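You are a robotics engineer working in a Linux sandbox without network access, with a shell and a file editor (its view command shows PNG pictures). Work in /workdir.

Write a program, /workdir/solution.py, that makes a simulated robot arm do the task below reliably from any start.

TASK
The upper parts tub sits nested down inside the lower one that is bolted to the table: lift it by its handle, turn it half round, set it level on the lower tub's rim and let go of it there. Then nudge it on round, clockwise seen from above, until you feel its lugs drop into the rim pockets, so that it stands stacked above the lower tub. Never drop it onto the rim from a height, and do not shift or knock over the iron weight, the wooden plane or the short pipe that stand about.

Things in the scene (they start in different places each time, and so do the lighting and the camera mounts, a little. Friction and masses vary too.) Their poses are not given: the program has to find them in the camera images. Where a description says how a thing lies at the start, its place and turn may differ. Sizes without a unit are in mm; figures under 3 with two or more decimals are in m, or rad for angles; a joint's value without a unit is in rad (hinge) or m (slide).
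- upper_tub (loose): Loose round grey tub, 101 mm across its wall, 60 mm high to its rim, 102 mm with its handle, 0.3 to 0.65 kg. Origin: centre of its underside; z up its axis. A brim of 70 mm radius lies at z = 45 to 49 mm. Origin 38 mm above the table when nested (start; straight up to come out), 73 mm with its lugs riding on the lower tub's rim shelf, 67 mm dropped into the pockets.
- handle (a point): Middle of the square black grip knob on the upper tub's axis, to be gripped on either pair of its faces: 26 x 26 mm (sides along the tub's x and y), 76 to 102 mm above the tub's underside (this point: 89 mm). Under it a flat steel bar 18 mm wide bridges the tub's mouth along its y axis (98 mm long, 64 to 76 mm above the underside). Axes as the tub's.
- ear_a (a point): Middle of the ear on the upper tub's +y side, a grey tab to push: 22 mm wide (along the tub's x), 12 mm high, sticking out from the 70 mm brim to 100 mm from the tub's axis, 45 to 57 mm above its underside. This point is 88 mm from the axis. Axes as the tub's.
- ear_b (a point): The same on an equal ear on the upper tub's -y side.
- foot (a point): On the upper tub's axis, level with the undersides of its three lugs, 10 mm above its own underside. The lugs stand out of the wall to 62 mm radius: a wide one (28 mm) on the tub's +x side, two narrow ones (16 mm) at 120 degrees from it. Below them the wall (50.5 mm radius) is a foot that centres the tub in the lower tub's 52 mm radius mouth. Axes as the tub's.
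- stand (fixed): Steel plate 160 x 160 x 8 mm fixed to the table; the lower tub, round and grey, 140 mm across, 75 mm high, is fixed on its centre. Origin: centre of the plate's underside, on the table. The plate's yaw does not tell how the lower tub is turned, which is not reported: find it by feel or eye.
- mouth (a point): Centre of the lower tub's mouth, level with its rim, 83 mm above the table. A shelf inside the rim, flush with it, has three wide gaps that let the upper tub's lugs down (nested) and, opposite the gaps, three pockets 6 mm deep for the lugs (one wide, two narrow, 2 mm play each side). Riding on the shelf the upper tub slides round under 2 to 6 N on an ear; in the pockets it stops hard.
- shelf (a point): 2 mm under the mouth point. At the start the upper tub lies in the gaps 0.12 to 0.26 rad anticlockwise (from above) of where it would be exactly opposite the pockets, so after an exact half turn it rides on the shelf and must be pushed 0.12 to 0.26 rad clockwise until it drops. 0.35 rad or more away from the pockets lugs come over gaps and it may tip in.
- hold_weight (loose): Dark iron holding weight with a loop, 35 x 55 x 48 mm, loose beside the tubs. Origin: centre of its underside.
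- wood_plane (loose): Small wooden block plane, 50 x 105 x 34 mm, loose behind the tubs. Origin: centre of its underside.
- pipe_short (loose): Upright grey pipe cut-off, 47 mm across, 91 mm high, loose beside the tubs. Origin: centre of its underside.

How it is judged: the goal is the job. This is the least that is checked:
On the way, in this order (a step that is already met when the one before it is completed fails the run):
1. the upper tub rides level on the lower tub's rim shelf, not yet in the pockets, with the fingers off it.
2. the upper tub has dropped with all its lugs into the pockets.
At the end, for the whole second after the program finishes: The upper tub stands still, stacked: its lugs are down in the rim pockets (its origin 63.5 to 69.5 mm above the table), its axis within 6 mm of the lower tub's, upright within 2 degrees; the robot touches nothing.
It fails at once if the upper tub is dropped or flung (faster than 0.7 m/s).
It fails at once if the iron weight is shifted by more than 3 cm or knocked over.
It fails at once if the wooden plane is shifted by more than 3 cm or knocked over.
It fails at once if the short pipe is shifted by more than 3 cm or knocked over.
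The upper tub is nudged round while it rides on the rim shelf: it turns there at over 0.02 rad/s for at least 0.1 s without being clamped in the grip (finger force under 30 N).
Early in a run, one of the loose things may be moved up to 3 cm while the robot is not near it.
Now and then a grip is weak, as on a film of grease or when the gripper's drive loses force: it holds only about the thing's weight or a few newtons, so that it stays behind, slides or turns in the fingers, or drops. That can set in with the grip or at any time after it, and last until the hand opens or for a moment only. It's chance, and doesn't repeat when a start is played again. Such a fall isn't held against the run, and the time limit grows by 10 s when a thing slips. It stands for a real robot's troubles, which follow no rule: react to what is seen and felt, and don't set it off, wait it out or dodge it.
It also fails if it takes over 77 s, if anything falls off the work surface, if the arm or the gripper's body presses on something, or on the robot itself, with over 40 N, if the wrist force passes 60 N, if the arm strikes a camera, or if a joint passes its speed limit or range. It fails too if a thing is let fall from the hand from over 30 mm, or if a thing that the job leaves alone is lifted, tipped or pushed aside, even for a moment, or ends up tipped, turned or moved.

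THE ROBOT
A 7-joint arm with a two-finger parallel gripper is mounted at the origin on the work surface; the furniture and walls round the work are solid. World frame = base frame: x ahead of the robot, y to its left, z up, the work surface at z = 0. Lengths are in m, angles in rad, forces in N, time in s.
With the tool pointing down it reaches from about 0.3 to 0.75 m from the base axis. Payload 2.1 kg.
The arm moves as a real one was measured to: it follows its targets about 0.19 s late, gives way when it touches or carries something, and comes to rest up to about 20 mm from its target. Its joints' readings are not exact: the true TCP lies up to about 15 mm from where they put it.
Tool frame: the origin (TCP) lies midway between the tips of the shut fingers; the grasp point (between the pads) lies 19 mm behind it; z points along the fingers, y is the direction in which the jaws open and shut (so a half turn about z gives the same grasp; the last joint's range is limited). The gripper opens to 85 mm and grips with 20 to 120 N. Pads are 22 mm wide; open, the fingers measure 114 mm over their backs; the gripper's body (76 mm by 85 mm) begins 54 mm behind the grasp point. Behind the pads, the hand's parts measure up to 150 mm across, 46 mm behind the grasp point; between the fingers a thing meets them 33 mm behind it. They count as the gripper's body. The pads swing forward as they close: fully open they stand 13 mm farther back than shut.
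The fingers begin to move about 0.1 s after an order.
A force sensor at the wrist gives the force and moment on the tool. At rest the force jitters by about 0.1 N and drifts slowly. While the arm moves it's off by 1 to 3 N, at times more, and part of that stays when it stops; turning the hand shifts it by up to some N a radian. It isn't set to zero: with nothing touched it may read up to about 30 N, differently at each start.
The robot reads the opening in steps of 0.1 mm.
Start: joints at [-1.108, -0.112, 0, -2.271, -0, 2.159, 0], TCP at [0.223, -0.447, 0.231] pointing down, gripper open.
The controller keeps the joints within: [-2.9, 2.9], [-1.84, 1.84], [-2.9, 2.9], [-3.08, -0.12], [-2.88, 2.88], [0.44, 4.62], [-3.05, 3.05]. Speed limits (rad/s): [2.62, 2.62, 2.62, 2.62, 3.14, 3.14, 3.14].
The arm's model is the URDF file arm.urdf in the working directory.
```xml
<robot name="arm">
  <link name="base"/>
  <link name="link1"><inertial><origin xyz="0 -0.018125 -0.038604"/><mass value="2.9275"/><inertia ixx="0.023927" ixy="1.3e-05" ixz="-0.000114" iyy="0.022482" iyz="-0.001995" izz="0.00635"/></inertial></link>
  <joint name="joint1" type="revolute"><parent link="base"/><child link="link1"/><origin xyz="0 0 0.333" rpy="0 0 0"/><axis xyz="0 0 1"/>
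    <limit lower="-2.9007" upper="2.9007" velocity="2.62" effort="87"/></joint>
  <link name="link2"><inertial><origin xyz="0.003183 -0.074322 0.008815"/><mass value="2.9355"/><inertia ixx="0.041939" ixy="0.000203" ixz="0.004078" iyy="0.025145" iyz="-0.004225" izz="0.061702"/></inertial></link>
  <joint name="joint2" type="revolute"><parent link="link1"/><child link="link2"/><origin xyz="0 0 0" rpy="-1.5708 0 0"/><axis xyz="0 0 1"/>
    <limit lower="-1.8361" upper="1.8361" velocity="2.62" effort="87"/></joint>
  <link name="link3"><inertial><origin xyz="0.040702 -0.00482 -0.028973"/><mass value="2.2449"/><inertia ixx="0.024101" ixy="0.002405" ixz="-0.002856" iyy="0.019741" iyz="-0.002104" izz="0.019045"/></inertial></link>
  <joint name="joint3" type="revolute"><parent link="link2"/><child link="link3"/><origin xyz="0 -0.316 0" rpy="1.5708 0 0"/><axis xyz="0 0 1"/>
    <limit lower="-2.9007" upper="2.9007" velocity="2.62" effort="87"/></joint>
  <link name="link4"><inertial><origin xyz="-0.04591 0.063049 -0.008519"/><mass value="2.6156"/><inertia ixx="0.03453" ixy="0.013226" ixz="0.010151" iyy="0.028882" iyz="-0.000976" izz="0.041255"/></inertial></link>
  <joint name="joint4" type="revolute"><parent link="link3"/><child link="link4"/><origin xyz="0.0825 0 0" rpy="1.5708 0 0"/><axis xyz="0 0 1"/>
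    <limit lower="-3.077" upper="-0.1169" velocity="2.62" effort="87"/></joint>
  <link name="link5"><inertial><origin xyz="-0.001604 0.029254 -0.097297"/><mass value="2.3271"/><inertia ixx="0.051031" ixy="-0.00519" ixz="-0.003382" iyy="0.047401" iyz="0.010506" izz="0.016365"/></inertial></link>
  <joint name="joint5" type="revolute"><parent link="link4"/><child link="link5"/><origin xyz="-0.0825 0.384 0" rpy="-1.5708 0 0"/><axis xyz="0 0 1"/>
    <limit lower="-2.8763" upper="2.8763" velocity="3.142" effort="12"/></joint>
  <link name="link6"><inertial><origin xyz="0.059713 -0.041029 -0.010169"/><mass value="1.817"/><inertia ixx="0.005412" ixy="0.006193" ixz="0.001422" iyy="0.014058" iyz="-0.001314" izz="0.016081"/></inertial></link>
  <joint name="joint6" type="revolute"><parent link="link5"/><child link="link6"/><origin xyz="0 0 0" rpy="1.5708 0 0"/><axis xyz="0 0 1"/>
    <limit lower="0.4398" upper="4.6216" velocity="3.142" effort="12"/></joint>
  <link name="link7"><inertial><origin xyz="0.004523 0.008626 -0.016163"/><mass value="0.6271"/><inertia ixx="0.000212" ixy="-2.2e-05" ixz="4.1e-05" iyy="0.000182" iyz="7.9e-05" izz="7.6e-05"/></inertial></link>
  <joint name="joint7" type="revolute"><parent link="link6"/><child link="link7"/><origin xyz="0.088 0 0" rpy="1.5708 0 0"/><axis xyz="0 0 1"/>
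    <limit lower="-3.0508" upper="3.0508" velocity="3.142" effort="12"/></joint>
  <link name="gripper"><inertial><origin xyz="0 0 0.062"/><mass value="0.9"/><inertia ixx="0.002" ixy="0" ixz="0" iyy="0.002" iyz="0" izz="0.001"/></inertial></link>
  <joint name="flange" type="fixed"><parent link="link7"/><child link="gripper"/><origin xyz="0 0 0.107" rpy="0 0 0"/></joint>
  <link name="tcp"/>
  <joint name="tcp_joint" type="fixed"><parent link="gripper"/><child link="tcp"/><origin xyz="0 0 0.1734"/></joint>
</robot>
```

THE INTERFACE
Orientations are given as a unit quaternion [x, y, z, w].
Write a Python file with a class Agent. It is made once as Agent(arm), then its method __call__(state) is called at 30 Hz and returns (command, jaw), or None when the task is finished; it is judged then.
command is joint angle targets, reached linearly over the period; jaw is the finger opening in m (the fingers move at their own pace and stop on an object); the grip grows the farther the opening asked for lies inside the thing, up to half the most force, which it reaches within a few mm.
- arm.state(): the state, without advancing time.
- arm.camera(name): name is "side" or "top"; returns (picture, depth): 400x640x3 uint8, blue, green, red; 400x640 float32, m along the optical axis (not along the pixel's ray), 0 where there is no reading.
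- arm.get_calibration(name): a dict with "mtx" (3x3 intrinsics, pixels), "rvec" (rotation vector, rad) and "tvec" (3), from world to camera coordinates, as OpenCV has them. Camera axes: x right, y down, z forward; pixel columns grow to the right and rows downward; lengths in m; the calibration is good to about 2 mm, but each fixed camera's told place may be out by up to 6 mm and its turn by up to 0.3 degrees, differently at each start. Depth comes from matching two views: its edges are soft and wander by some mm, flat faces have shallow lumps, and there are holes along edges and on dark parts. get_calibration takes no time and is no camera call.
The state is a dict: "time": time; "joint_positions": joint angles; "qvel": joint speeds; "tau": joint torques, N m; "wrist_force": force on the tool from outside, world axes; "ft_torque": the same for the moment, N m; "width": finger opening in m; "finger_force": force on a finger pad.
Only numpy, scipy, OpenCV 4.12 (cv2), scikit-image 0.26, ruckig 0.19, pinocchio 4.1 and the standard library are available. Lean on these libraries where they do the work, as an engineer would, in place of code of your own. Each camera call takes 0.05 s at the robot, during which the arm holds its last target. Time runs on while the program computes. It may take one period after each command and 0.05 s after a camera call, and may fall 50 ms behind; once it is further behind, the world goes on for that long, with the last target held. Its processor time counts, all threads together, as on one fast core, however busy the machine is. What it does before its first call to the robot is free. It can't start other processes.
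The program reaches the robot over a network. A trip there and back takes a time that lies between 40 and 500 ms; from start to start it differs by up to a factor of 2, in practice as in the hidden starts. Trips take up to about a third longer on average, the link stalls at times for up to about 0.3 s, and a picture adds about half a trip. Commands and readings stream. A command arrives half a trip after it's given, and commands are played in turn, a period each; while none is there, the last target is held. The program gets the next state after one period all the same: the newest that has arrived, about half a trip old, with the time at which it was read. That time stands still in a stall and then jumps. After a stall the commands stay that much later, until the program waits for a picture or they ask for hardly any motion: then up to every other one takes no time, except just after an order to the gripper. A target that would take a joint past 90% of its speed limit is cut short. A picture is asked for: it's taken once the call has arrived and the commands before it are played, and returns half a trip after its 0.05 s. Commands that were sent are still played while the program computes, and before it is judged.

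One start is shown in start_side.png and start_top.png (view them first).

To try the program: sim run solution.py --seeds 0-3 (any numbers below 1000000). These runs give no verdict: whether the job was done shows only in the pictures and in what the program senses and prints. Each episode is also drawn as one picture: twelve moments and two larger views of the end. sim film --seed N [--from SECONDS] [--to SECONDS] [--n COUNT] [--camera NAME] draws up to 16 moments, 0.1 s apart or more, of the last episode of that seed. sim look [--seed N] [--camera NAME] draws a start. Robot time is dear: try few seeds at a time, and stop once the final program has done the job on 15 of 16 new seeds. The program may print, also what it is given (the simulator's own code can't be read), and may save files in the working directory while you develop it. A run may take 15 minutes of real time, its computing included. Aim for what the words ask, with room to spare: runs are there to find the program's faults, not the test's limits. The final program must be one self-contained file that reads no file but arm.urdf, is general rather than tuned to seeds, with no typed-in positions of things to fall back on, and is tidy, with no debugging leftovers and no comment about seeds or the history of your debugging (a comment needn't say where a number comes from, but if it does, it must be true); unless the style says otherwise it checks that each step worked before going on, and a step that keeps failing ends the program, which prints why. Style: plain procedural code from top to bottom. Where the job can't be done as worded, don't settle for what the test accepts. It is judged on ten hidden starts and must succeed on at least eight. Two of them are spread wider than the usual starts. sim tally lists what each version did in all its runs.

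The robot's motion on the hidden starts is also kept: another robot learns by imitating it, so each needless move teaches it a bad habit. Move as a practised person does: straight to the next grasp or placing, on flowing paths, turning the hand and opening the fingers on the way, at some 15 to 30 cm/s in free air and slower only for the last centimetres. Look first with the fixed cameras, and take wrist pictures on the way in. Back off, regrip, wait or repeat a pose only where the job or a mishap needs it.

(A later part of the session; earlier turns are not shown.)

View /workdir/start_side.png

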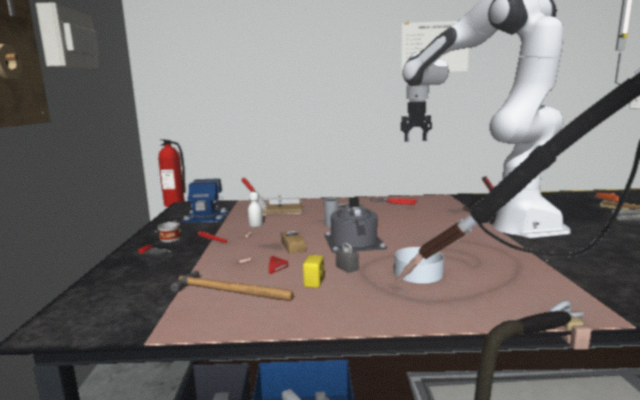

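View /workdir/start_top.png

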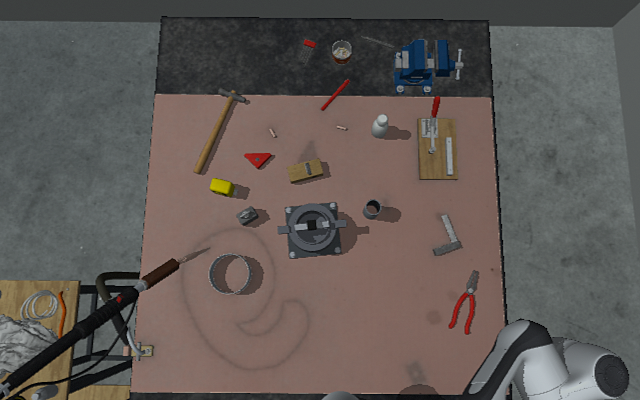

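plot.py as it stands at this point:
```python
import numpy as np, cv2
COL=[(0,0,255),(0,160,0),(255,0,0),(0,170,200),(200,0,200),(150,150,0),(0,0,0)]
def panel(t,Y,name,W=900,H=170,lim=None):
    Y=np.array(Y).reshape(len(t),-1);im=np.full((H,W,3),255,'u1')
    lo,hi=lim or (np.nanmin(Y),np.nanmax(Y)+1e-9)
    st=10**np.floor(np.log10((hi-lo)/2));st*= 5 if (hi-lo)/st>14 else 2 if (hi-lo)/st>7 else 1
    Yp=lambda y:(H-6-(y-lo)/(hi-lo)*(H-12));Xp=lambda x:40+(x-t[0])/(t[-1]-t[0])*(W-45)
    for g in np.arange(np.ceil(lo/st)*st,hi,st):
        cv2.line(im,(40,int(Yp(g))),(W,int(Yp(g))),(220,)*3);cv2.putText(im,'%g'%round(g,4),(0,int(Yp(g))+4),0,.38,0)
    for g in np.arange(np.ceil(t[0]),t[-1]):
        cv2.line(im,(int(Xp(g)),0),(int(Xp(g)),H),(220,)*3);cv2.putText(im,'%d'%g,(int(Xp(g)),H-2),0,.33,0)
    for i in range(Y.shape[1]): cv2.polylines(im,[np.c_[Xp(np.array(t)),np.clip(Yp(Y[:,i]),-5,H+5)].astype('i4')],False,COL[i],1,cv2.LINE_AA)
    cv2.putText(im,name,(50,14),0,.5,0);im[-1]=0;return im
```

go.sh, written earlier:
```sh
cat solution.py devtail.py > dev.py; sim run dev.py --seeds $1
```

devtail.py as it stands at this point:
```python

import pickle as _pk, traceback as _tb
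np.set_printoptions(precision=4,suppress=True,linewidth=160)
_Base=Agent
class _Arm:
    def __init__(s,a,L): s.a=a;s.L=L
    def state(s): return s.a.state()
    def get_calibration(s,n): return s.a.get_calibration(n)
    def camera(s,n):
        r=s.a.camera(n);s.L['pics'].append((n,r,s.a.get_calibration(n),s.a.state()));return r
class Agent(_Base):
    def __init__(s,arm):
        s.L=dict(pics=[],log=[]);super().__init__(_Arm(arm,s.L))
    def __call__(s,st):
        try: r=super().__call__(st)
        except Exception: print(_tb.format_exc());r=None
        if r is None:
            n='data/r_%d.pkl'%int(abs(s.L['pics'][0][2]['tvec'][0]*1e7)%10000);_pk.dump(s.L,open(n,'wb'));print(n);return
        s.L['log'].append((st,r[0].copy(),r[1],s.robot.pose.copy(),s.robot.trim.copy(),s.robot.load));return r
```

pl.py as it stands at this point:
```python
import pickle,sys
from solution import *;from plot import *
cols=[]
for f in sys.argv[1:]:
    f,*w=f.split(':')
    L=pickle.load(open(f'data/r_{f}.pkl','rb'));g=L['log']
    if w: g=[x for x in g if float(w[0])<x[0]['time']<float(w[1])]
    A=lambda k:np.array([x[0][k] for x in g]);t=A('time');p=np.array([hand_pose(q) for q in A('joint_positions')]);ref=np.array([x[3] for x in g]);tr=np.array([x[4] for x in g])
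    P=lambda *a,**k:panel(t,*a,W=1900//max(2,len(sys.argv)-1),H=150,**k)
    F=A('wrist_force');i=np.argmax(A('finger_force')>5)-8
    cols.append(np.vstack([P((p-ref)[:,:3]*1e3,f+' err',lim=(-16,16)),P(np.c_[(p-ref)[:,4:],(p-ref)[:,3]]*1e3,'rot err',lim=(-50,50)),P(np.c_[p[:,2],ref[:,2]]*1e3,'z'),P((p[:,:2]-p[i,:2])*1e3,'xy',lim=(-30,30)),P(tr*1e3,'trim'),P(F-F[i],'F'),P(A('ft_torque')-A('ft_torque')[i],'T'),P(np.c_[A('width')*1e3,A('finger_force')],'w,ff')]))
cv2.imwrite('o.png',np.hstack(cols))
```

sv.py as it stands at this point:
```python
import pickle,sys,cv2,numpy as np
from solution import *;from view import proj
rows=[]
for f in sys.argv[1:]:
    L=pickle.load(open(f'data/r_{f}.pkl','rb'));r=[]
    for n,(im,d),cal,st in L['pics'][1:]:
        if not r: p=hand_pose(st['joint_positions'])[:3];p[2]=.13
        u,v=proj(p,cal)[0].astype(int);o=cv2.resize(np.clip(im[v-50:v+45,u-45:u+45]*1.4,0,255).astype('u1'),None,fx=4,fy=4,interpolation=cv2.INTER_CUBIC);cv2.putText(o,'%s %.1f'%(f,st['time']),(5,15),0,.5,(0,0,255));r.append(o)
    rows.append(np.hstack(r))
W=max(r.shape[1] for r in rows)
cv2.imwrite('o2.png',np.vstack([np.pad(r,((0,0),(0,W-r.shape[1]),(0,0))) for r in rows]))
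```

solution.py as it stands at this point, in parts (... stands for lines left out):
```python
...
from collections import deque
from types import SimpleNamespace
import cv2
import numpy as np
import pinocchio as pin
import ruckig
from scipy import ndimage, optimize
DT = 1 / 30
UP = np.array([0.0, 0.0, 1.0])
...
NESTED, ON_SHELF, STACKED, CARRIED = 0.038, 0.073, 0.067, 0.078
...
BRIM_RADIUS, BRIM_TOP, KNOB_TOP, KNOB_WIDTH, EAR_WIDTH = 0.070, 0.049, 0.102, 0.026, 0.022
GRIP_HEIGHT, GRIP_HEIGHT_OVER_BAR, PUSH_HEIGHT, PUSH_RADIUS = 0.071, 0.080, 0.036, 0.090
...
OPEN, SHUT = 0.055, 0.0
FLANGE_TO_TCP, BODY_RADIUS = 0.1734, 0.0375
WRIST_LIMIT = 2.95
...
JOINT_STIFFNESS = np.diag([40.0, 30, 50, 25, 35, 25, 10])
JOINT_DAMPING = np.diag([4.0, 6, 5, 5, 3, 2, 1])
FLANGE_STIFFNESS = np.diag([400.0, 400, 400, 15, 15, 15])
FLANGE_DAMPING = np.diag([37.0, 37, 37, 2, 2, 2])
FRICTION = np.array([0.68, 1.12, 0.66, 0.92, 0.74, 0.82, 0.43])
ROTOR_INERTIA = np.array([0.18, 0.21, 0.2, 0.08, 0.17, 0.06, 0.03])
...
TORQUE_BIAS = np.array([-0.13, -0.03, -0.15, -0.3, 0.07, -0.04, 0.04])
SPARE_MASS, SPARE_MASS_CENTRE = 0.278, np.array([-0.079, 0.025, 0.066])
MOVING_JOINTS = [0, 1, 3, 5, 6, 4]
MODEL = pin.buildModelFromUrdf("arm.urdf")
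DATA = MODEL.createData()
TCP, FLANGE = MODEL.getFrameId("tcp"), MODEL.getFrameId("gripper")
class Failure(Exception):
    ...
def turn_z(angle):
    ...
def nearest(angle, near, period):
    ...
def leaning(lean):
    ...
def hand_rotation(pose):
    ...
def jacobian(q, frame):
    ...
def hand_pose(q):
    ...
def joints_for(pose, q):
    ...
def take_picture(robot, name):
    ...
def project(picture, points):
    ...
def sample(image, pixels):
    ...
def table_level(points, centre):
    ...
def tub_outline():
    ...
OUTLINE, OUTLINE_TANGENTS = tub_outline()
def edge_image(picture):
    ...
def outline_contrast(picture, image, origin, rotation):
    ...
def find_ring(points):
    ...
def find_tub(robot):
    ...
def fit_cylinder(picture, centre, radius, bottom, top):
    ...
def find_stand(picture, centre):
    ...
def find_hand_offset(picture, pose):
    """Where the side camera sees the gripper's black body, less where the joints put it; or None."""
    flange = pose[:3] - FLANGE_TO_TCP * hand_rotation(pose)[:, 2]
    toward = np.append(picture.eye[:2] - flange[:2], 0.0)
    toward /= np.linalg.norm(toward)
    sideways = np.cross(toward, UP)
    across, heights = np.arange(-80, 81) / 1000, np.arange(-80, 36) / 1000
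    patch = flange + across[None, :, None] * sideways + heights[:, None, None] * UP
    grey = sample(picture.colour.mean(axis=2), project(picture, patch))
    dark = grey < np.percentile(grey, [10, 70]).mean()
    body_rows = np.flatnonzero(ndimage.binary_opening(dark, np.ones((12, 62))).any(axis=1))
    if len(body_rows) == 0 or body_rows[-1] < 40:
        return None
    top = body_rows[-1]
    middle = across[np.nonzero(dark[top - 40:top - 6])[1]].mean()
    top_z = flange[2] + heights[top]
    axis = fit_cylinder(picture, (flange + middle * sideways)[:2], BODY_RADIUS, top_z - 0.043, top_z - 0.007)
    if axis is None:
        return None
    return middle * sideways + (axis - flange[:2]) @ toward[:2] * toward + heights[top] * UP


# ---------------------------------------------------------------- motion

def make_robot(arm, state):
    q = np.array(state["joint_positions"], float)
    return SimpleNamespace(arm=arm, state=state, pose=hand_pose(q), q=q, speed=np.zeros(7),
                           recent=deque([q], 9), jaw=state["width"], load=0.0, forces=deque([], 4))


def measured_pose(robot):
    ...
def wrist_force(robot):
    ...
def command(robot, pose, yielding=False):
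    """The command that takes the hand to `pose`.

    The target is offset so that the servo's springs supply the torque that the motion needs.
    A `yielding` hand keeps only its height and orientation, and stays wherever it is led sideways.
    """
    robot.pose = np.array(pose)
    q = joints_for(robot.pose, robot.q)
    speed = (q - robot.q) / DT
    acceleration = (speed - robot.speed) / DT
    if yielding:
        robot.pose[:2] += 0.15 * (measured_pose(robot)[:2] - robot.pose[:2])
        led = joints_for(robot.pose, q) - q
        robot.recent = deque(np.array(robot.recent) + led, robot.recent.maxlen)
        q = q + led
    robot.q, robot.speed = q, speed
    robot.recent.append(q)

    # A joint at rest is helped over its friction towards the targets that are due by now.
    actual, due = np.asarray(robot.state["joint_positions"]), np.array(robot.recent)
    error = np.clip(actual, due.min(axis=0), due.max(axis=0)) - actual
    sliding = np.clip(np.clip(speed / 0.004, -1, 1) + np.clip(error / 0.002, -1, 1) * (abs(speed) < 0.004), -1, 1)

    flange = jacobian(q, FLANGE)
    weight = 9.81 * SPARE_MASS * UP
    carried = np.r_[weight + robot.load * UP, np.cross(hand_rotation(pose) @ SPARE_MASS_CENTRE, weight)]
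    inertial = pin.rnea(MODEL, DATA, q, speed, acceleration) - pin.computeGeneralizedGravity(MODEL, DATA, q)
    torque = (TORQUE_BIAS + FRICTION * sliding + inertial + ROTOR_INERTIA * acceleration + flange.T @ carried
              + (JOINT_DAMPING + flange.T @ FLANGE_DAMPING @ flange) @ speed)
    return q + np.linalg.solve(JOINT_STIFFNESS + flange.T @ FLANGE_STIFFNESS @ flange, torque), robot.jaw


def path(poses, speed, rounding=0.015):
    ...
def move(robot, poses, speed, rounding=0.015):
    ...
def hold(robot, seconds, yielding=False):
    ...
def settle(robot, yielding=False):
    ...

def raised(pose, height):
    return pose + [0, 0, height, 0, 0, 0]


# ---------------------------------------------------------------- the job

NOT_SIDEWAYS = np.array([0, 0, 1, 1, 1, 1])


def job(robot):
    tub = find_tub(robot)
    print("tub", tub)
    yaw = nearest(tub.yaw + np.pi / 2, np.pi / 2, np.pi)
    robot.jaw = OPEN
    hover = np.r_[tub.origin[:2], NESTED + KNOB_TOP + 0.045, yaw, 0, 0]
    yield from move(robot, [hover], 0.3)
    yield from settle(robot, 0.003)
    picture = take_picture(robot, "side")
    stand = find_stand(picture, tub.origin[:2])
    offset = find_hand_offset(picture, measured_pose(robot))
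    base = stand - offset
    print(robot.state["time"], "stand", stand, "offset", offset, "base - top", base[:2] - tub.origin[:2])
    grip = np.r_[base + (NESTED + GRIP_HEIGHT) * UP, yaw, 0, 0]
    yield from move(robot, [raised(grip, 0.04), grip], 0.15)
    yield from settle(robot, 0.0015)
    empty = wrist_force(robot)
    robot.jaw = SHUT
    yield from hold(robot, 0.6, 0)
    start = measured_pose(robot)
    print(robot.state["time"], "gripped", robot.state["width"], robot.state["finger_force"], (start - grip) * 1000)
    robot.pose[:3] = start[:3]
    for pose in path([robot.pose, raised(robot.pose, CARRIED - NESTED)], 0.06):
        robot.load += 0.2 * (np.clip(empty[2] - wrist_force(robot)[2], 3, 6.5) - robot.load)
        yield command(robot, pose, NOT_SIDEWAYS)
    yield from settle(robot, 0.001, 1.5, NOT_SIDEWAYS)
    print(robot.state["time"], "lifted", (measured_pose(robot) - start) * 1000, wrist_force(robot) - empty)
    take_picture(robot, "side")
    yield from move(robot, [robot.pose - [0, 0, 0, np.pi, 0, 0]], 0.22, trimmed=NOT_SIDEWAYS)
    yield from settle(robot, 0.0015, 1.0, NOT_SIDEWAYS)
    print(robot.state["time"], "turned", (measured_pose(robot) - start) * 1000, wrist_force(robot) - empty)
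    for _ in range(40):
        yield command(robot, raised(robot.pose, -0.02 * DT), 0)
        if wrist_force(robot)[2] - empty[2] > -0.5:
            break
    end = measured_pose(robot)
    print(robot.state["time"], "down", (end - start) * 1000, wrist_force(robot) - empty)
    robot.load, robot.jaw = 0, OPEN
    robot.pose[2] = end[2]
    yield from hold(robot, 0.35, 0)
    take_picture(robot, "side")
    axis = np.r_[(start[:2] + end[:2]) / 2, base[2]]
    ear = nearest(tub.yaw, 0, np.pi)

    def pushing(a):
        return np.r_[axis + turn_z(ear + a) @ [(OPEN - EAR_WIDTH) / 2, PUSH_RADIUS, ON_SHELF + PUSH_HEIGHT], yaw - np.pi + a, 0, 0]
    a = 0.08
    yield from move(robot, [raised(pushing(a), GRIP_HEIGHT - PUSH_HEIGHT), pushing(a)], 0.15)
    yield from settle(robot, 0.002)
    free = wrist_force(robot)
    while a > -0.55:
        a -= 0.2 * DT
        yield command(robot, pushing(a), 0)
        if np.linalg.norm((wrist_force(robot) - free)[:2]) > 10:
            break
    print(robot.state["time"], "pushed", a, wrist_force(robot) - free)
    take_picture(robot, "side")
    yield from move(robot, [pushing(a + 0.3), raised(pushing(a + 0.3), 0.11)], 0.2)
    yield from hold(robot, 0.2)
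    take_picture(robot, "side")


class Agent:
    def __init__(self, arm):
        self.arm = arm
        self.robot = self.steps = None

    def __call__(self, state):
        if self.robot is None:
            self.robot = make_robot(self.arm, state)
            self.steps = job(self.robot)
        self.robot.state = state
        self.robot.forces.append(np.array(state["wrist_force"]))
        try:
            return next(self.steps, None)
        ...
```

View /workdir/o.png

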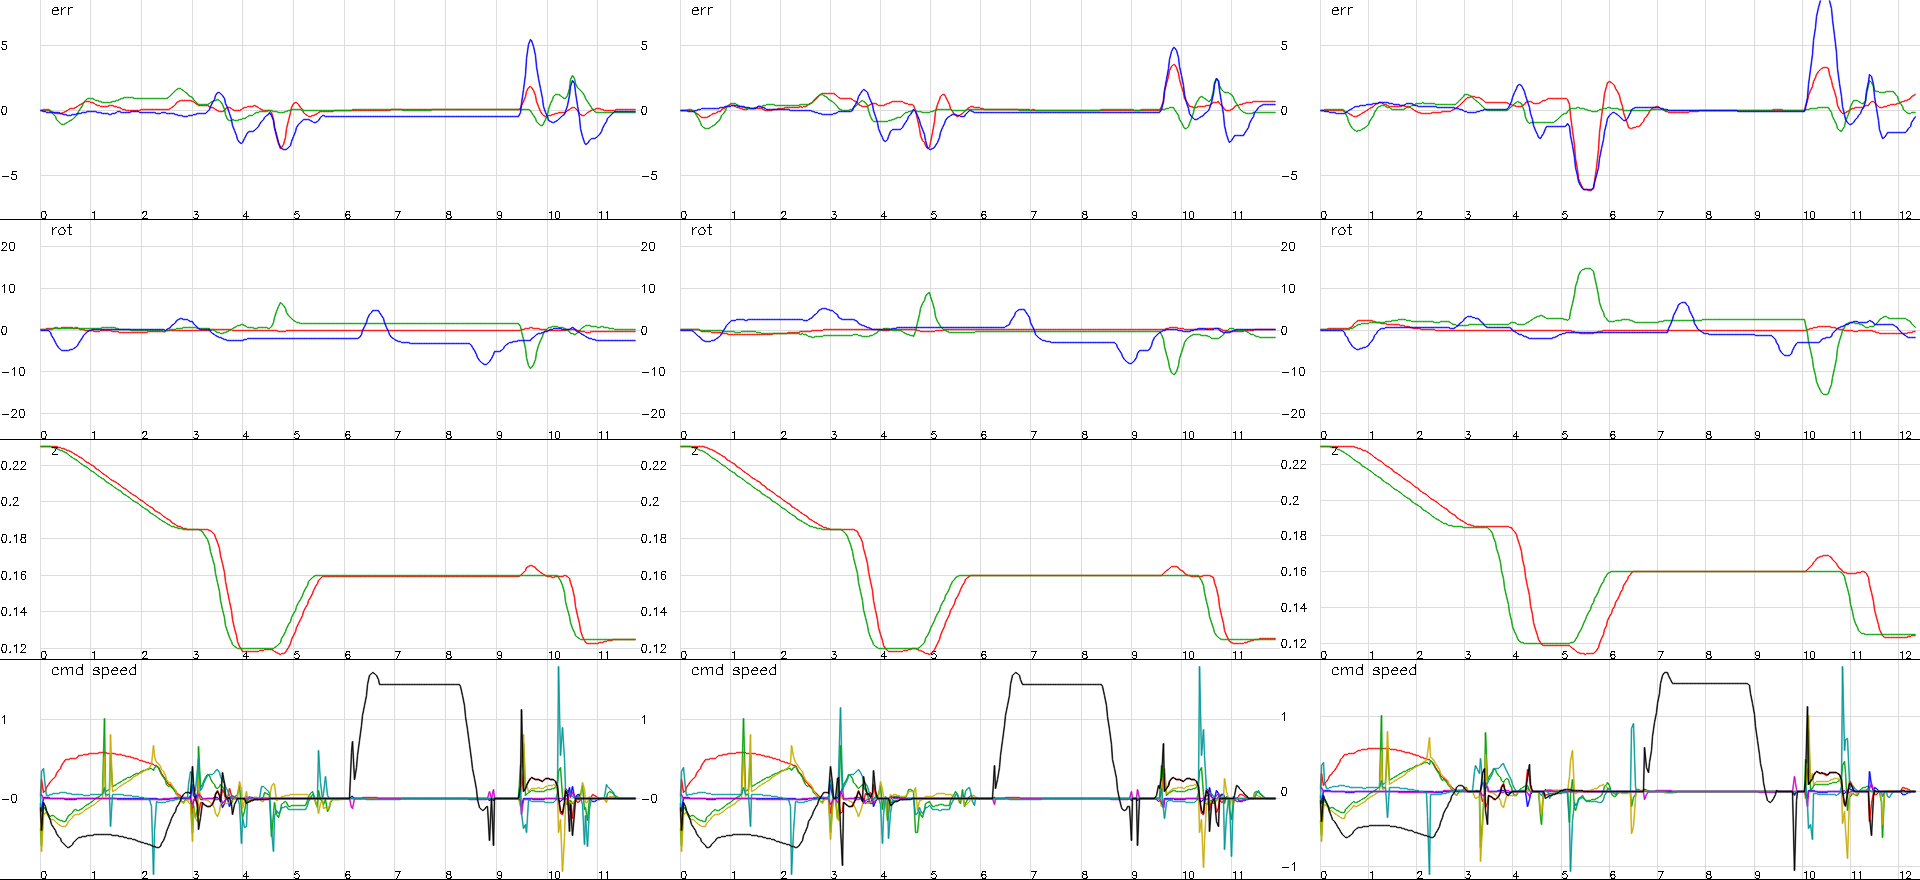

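```bash
cd /workdir; python3 - <<'E'
s=open('solution.py').read()
s=s.replace('''    patch = flange + across[None''','''    patch = flange + BODY_RADIUS * toward + across[None''')
s=s.replace('''

# ---------------------------------------------------------------- motion''','''

def find_tub_height(picture, stand, yaw):
    """Height of the upper tub's origin, from the knob's top edge seen from the side; or None."""
    away = np.append(stand[:2] - picture.eye[:2], 0.0)
    away /= np.linalg.norm(away)
    far_edge = stand + away * KNOB_WIDTH / 2 / abs(away @ turn_z(yaw)).max()
    across, heights = np.arange(-5, 6) / 1000, np.arange(100, 180) / 2000
    patch = far_edge + across[:, None, None] * np.cross(away, UP) + (KNOB_TOP + heights[:, None]) * UP
    grey = sample(picture.colour.mean(axis=2), project(picture, patch)).mean(axis=0)
    if grey.min() > 0.5 * grey[-1]:
        return None
    return heights[np.flatnonzero(grey < (grey.min() + grey[-1]) / 2)[-1]]


# ---------------------------------------------------------------- motion''')
s=s.replace('''    robot.pose = np.array(pose)
    q = joints_for''','''    robot.pose = np.r_[robot.pose[:2], pose[2:]] if yielding else np.array(pose)
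    q = joints_for''')
a=s.index('NOT_SIDEWAYS =');b=s.index('class Agent')
s=s[:a]+'''def job(robot):
    tub = find_tub(robot)
    yaw = nearest(tub.yaw + np.pi / 2, np.pi / 2, np.pi)
    robot.jaw = OPEN
    hover = np.r_[tub.origin[:2], NESTED + KNOB_TOP + 0.04, yaw, 0, 0]
    yield from move(robot, [hover], 0.3)
    yield from settle(robot)
    picture = take_picture(robot, "side")
    stand = find_stand(picture, tub.origin[:2])
    offset = find_hand_offset(picture, measured_pose(robot))
    base = stand - offset
    print(robot.state["time"], "stand", stand, "offset", offset, "base - top", base[:2] - tub.origin[:2])
    grip = np.r_[base + (NESTED + GRIP_HEIGHT) * UP, yaw, 0, 0]
    yield from move(robot, [raised(grip, 0.035), grip], 0.12, 0.03)
    yield from settle(robot)
    empty = wrist_force(robot)
    robot.jaw = SHUT
    yield from hold(robot, 0.6, True)
    start = measured_pose(robot)
    print(robot.state["time"], "gripped", robot.state["width"], robot.state["finger_force"], (start - grip) * 1000)
    robot.pose[2] = start[2]
    robot.load = 3.0
    for pose in path([robot.pose, raised(robot.pose, CARRIED - NESTED)], 0.05):
        robot.load += 0.15 * (np.clip(empty[2] - wrist_force(robot)[2] - 0.3, 2.5, 6.5) - robot.load)
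        yield command(robot, pose, True)
    yield from settle(robot, True)
    print(robot.state["time"], "lifted", (measured_pose(robot) - start) * 1000, wrist_force(robot) - empty)
    if robot.state["finger_force"] < 30: return
    take_picture(robot, "side")
    for pose in path([robot.pose, robot.pose - [0, 0, 0, np.pi, 0, 0]], 0.22):
        yield command(robot, pose, True)
    yield from settle(robot, True)
    print(robot.state["time"], "turned", (measured_pose(robot) - start) * 1000, wrist_force(robot) - empty)
    for _ in range(40):
        yield command(robot, raised(robot.pose, -0.02 * DT), True)
        if wrist_force(robot)[2] - empty[2] > -0.5:
            break
    end = measured_pose(robot)
    print(robot.state["time"], "down", (end - start) * 1000, wrist_force(robot) - empty)
    robot.load, robot.jaw = 0, OPEN
    robot.pose[2] = end[2]
    yield from hold(robot, 0.35)
    print("height", find_tub_height(take_picture(robot, "side"), stand, tub.yaw))
    if abs(end[2] - start[2] - 0.035) > 0.003: return
    axis = np.r_[(start[:2] + end[:2]) / 2, base[2]]
    ear = nearest(tub.yaw, 0, np.pi)

    def pushing(a):
        return np.r_[axis + turn_z(ear + a) @ [(OPEN - EAR_WIDTH) / 2, PUSH_RADIUS, ON_SHELF + PUSH_HEIGHT], yaw - np.pi + a, 0, 0]
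    a = 0.09
    yield from move(robot, [raised(pushing(a), GRIP_HEIGHT - PUSH_HEIGHT), pushing(a)], 0.12, 0.025)
    yield from settle(robot)
    free = wrist_force(robot)
    while a > -0.6:
        a -= 0.2 * DT
        yield command(robot, pushing(a))
        if np.linalg.norm((wrist_force(robot) - free)[:2]) > 9:
            break
    print(robot.state["time"], "pushed", a, wrist_force(robot) - free)
    take_picture(robot, "side")
    a = measured_pose(robot)[3]
    back = measured_pose(robot); back[4:] = 0
    back[:3] -= turn_z(ear) @ [0.008, 0, 0]
    yield from move(robot, [back, raised(back, 0.11)], 0.15)
    yield from hold(robot, 0.2)
    print("height", find_tub_height(take_picture(robot, "side"), stand, tub.yaw - 0.2))


'''+s[b:]
open('solution.py','w').write(s)
E
sed -i 's/s.robot.trim.copy()/0/' devtail.py; sed -i "s/P(tr\*1e3,'trim')/P(np.array([x[5] for x in g]),'load')/" pl.py
sh go.sh 0-2; python3 pl.py 2471 2889 7176;python3 sv.py 2471 2889 7176
```

View /workdir/o.png

View /workdir/o2.png

```text
seed 0: ran (17.22 s)
  peaks (forces smoothed over 0.04 s; joint_speed as a share of its limit): {'wrist_N': 12.61, 'joint_speed': 0.47}
  printed:
    3.3417 stand [ 0.5492  0.0544 -0.0028] offset [-0.0018  0.0132 -0.014 ] base - top [ 0.0009 -0.0062]
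    4.9083 gripped 0.024966000000000002 61.48506045341492 [ 2.4634 -0.1339  0.9048 -1.9589  0.2501 -5.9634]
    6.0417 lifted [ 0.3991  0.0385 39.0421  0.7087 -0.4625  6.7216] [-0.1262  0.1818 -2.4   ]
    8.975 turned [    2.8692    -4.2835    39.7936 -3143.3677    -0.3578     4.859 ] [ 6.8224  4.6127 -3.0303]
    9.3083 down [    3.0495    -4.1852    36.7159 -3141.3396    -0.3532     5.3579] [ 6.0186  5.7169 -0.3373]
    height 0.067
    13.9833 pushed -0.4433333333333328 [-8.7209  2.4246  3.1552]
    height 0.06
    data/r_2471.pkl
seed 1: ran (17.75 s)
  peaks (forces smoothed over 0.04 s; joint_speed as a share of its limit): {'wrist_N': 9.79, 'joint_speed': 0.47}
  printed:
    3.5167 stand [0.5585 0.0264 0.0015] offset [-0.0052  0.0019 -0.006 ] base - top [ 0.0055 -0.0155]
    5.15 gripped 0.02508 62.00295567512512 [  4.1656   0.6844   1.8459  -0.5987   0.5928 -10.2168]
    6.2833 lifted [ 0.9355  0.1    40.2361  0.1233 -0.4475  9.4165] [-0.2576  0.3867 -3.7453]
    9.275 turned [    4.6405    -3.8764    39.8281 -3144.5928    -0.7991     9.158 ] [ 2.332  -6.7594 -4.4441]
    9.7417 down [    4.8747    -4.2258    37.0216 -3142.3084    -0.7728     9.1232] [ 1.0117 -5.5252 -0.1968]
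    height 0.0685
    14.5 pushed -0.44999999999999946 [-9.2558  0.5192  2.2546]
    height 0.062
    data/r_2889.pkl
seed 2: ran (17.57 s)
  peaks (forces smoothed over 0.04 s; joint_speed as a share of its limit): {'wrist_N': 10.87, 'joint_speed': 0.47}
  printed:
    3.1917 stand [ 0.5338 -0.0132 -0.006 ] offset [ 0.0029  0.0101 -0.014 ] base - top [ 0.0021 -0.0072]
    4.7917 gripped 0.02508 59.64822828769684 [ 0.6645  0.0037  0.1725 -1.1754 -0.2312 -1.8548]
    5.9583 lifted [ 1.4313 -0.0649 39.9644 -0.0179  0.0488  1.1713] [-0.1464 -0.8123 -4.5772]
    8.975 turned [    0.3509    -5.6904    39.2228 -3143.6467     0.1556     4.9705] [-0.5532 -2.3169 -4.8118]
    9.6083 down [    0.0681    -5.3399    35.987  -3141.3745     0.0543     1.9945] [-1.0463 -1.0736 -0.3516]
    height 0.068
    14.2583 pushed -0.42333333333333284 [-7.3423  5.5913  2.5891]
    height 0.061
    data/r_7176.pkl
seed 0 drawn, picture: /workdir/pics/film_15_0.png
seed 1 drawn, picture: /workdir/pics/film_15_1.png
seed 2 drawn, picture: /workdir/pics/film_15_2.png
3 run
```

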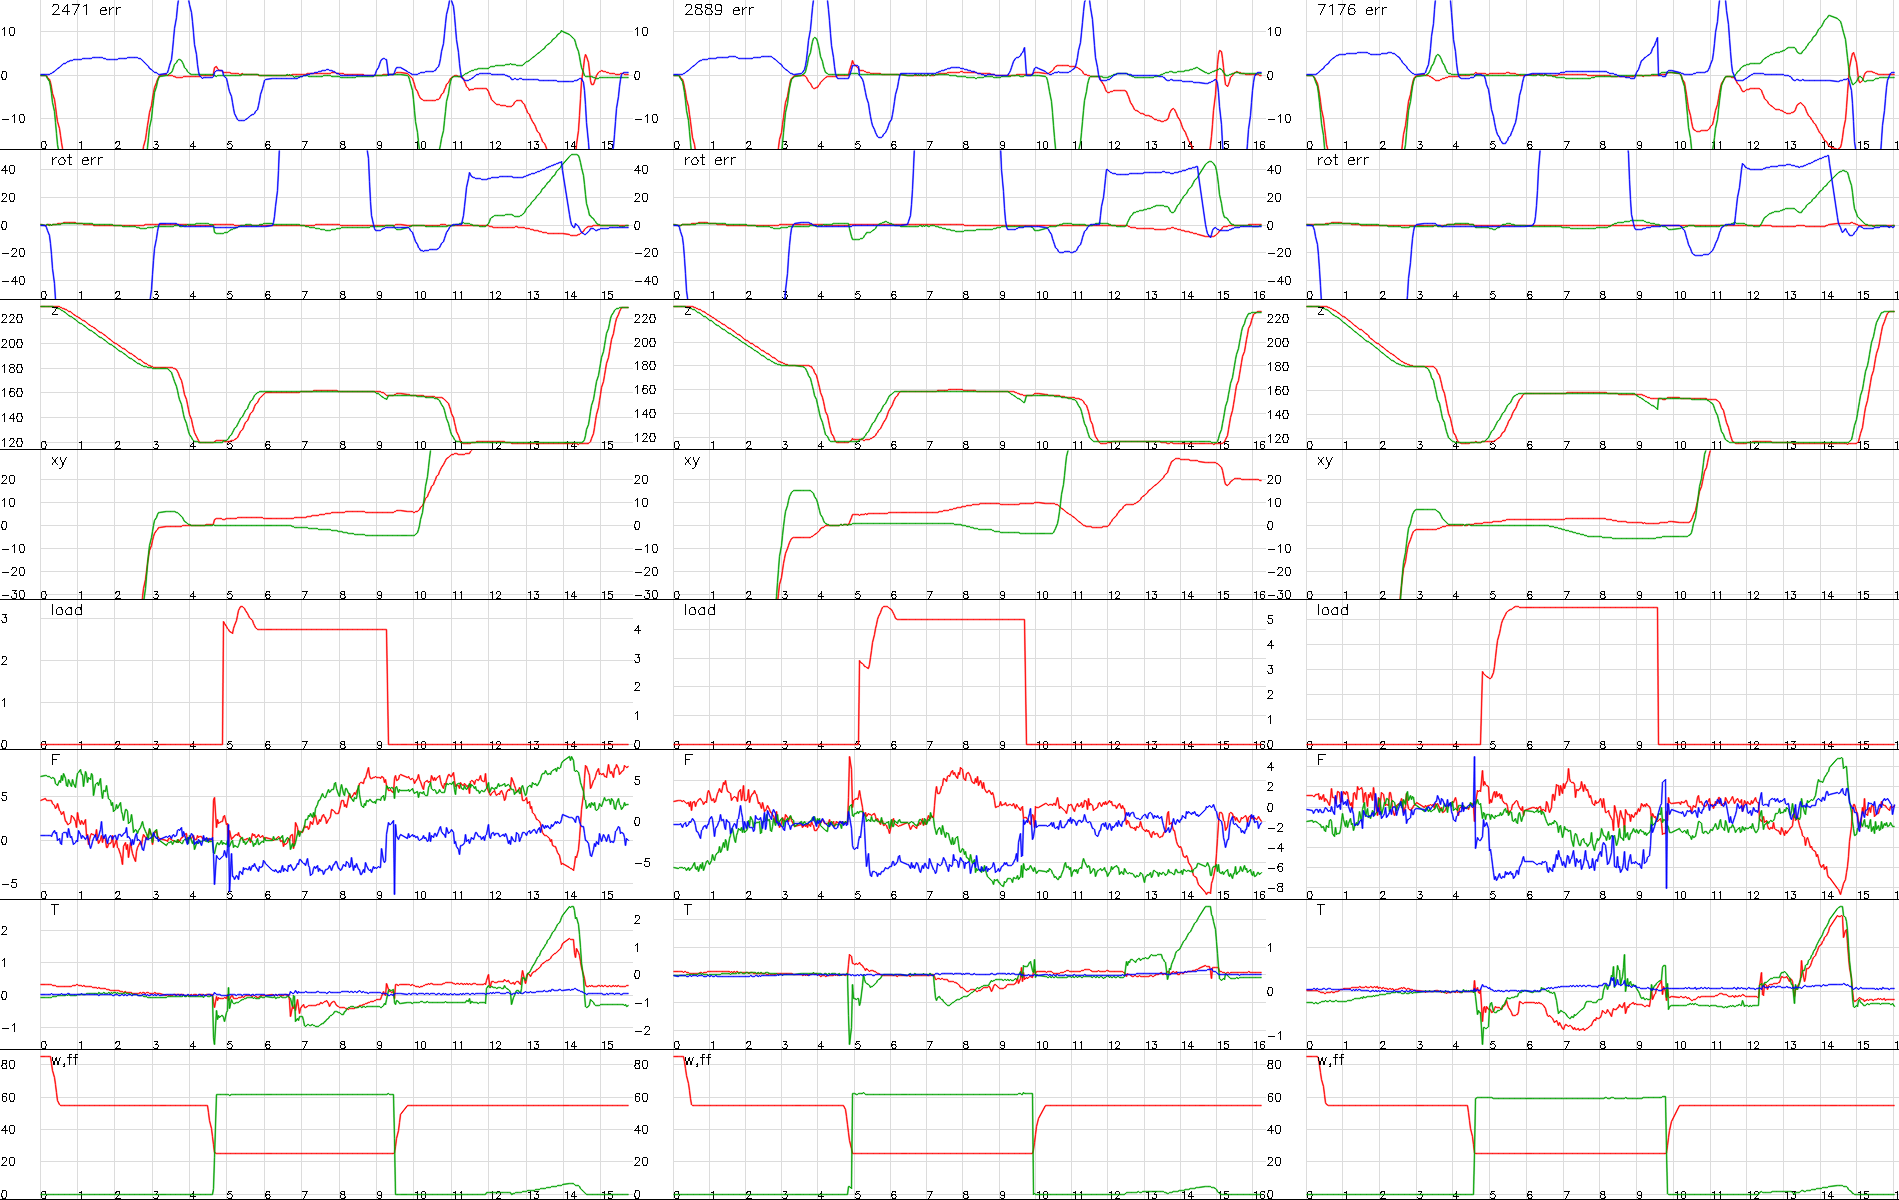

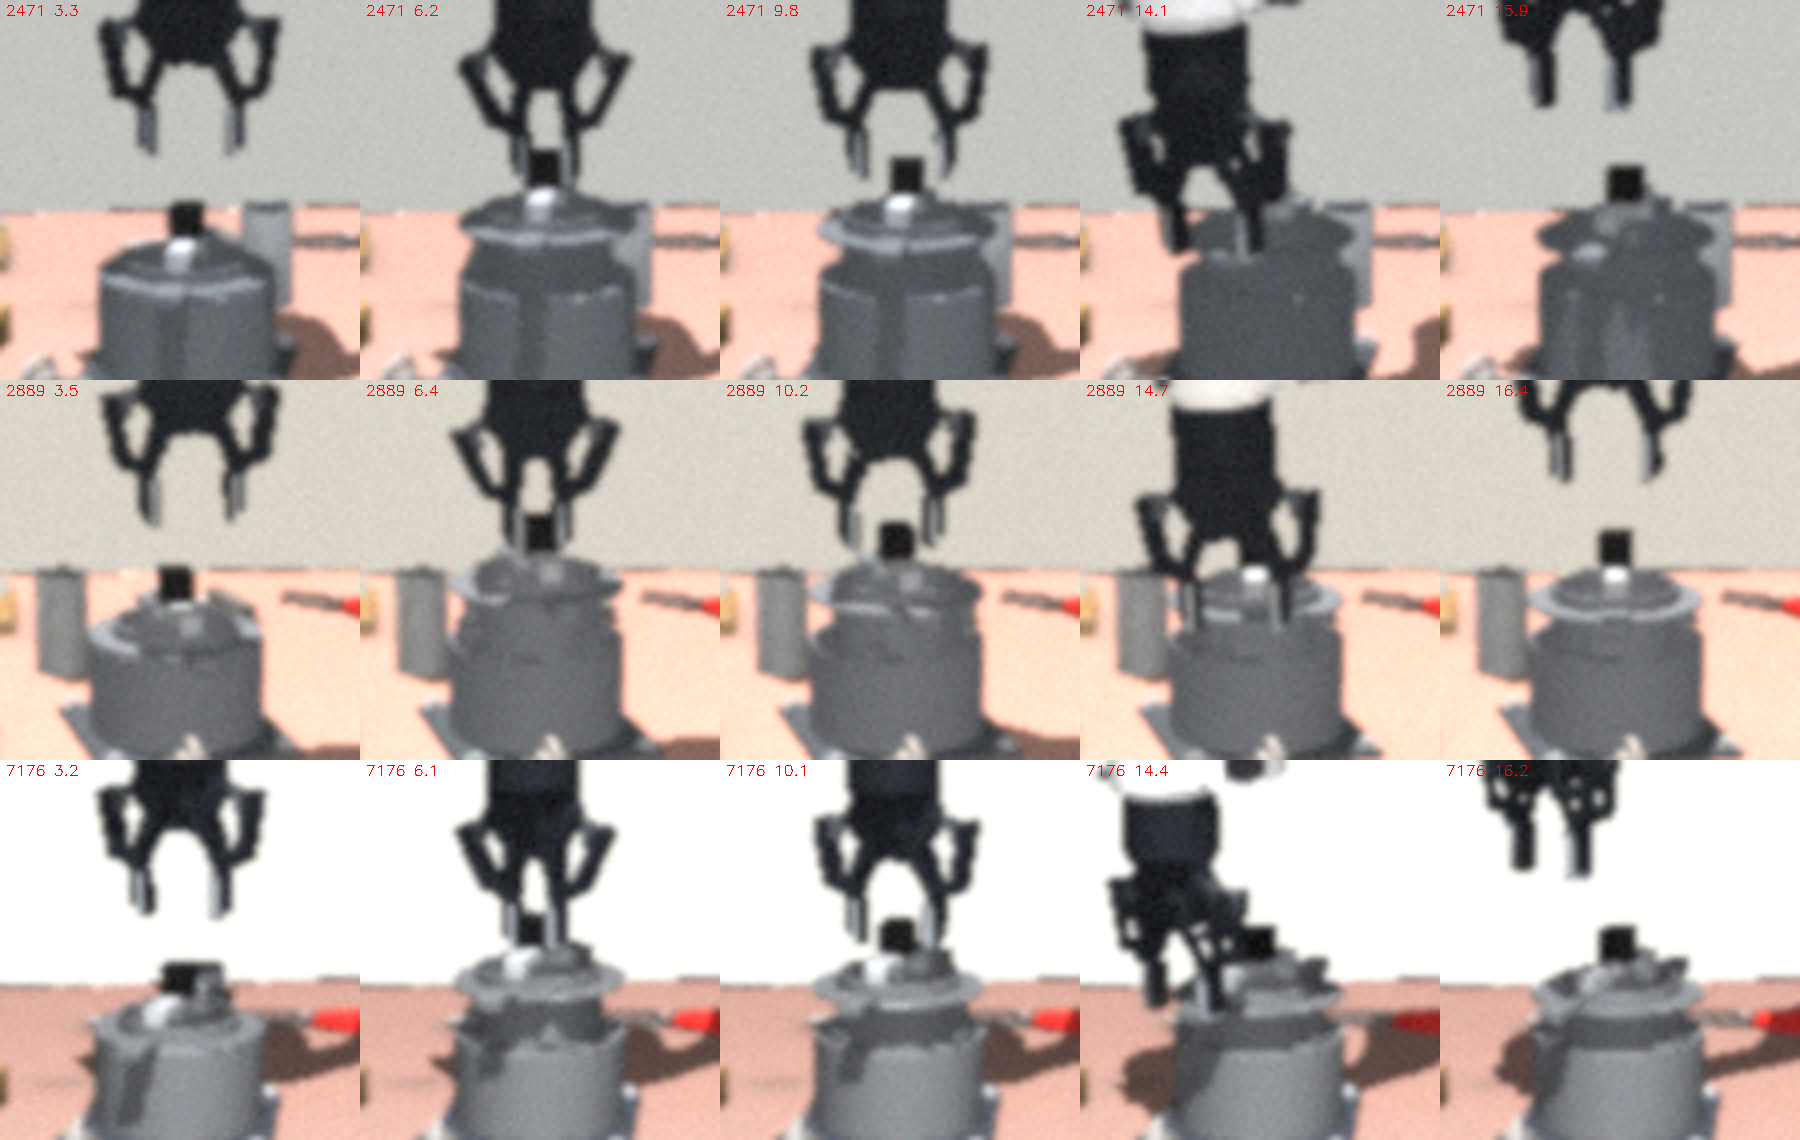

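```bash
cd /workdir; cat > an6.py <<'E'
import pickle,sys
from solution import *;import solution as S;from plot import *
np.set_printoptions(precision=1,suppress=True,linewidth=170)
def pic(p):
    n,r,cal,st=p
    return take_picture(SimpleNamespace(arm=SimpleNamespace(camera=lambda n:r,get_calibration=lambda n:cal,state=lambda:st)),n)
if __name__=='__main__':
  ps=[];O,T=OUTLINE.copy(),OUTLINE_TANGENTS.copy()
  for f in sys.argv[1:]:
    L=pickle.load(open(f'data/r_{f}.pkl','rb'));n,r,cal,st=L['pics'][0]
    tub=find_tub(SimpleNamespace(arm=SimpleNamespace(camera=lambda n:r,get_calibration=lambda n:cal,state=lambda:st)))
    P=[pic(p) for p in L['pics'][1:]];stand=find_stand(P[0],tub.origin[:2])
    for p in P[:1]:
        r=np.hypot(*(p.points[:,:2]-stand[:2]).T);print(f,'levels',np.array([np.median(p.points[(r>a)&(r<a+.05)&(abs(p.points[:,2])<.03),2]) for a in(.12,.17,.22,.27)])*1e3)
    hs=np.arange(.02,.095,.0005);row=[]
    for sel in(O[:,2]<1,O[:,2]<.1):
        S.OUTLINE,S.OUTLINE_TANGENTS=O[sel],T[sel];Y=[]
        for p,dy in zip([P[0],P[1],P[2],P[-1]],(0,0,0,-.2)):
            im=edge_image(p);Y.append([outline_contrast(p,im,stand+h*UP,turn_z(tub.yaw+dy)) for h in hs])
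        Y=np.array(Y);print(hs[Y.argmax(1)]*1e3);row.append(panel(hs*100,Y.T,f,W=640,H=250))
    S.OUTLINE,S.OUTLINE_TANGENTS=O,T
    ps.append(np.hstack(row))
  cv2.imwrite('o.png',np.vstack(ps))
E
python3 an6.py 2471 2889 7176
```

View /workdir/o.png

```text
2471 levels [-2.7 -2.5 -3.  -2.8]
[32.5 72.  68.  63. ]
[33. 72. 68. 63.]
2889 levels [1.  2.  1.3 0.8]
[31.  79.5 66.  63.5]
[43.5 80.  66.5 63.5]
7176 levels [-6.6 -5.8 -5.7 -5.5]
[31.5 73.  67.  61. ]
[56.5 73.  65.5 61. ]
```

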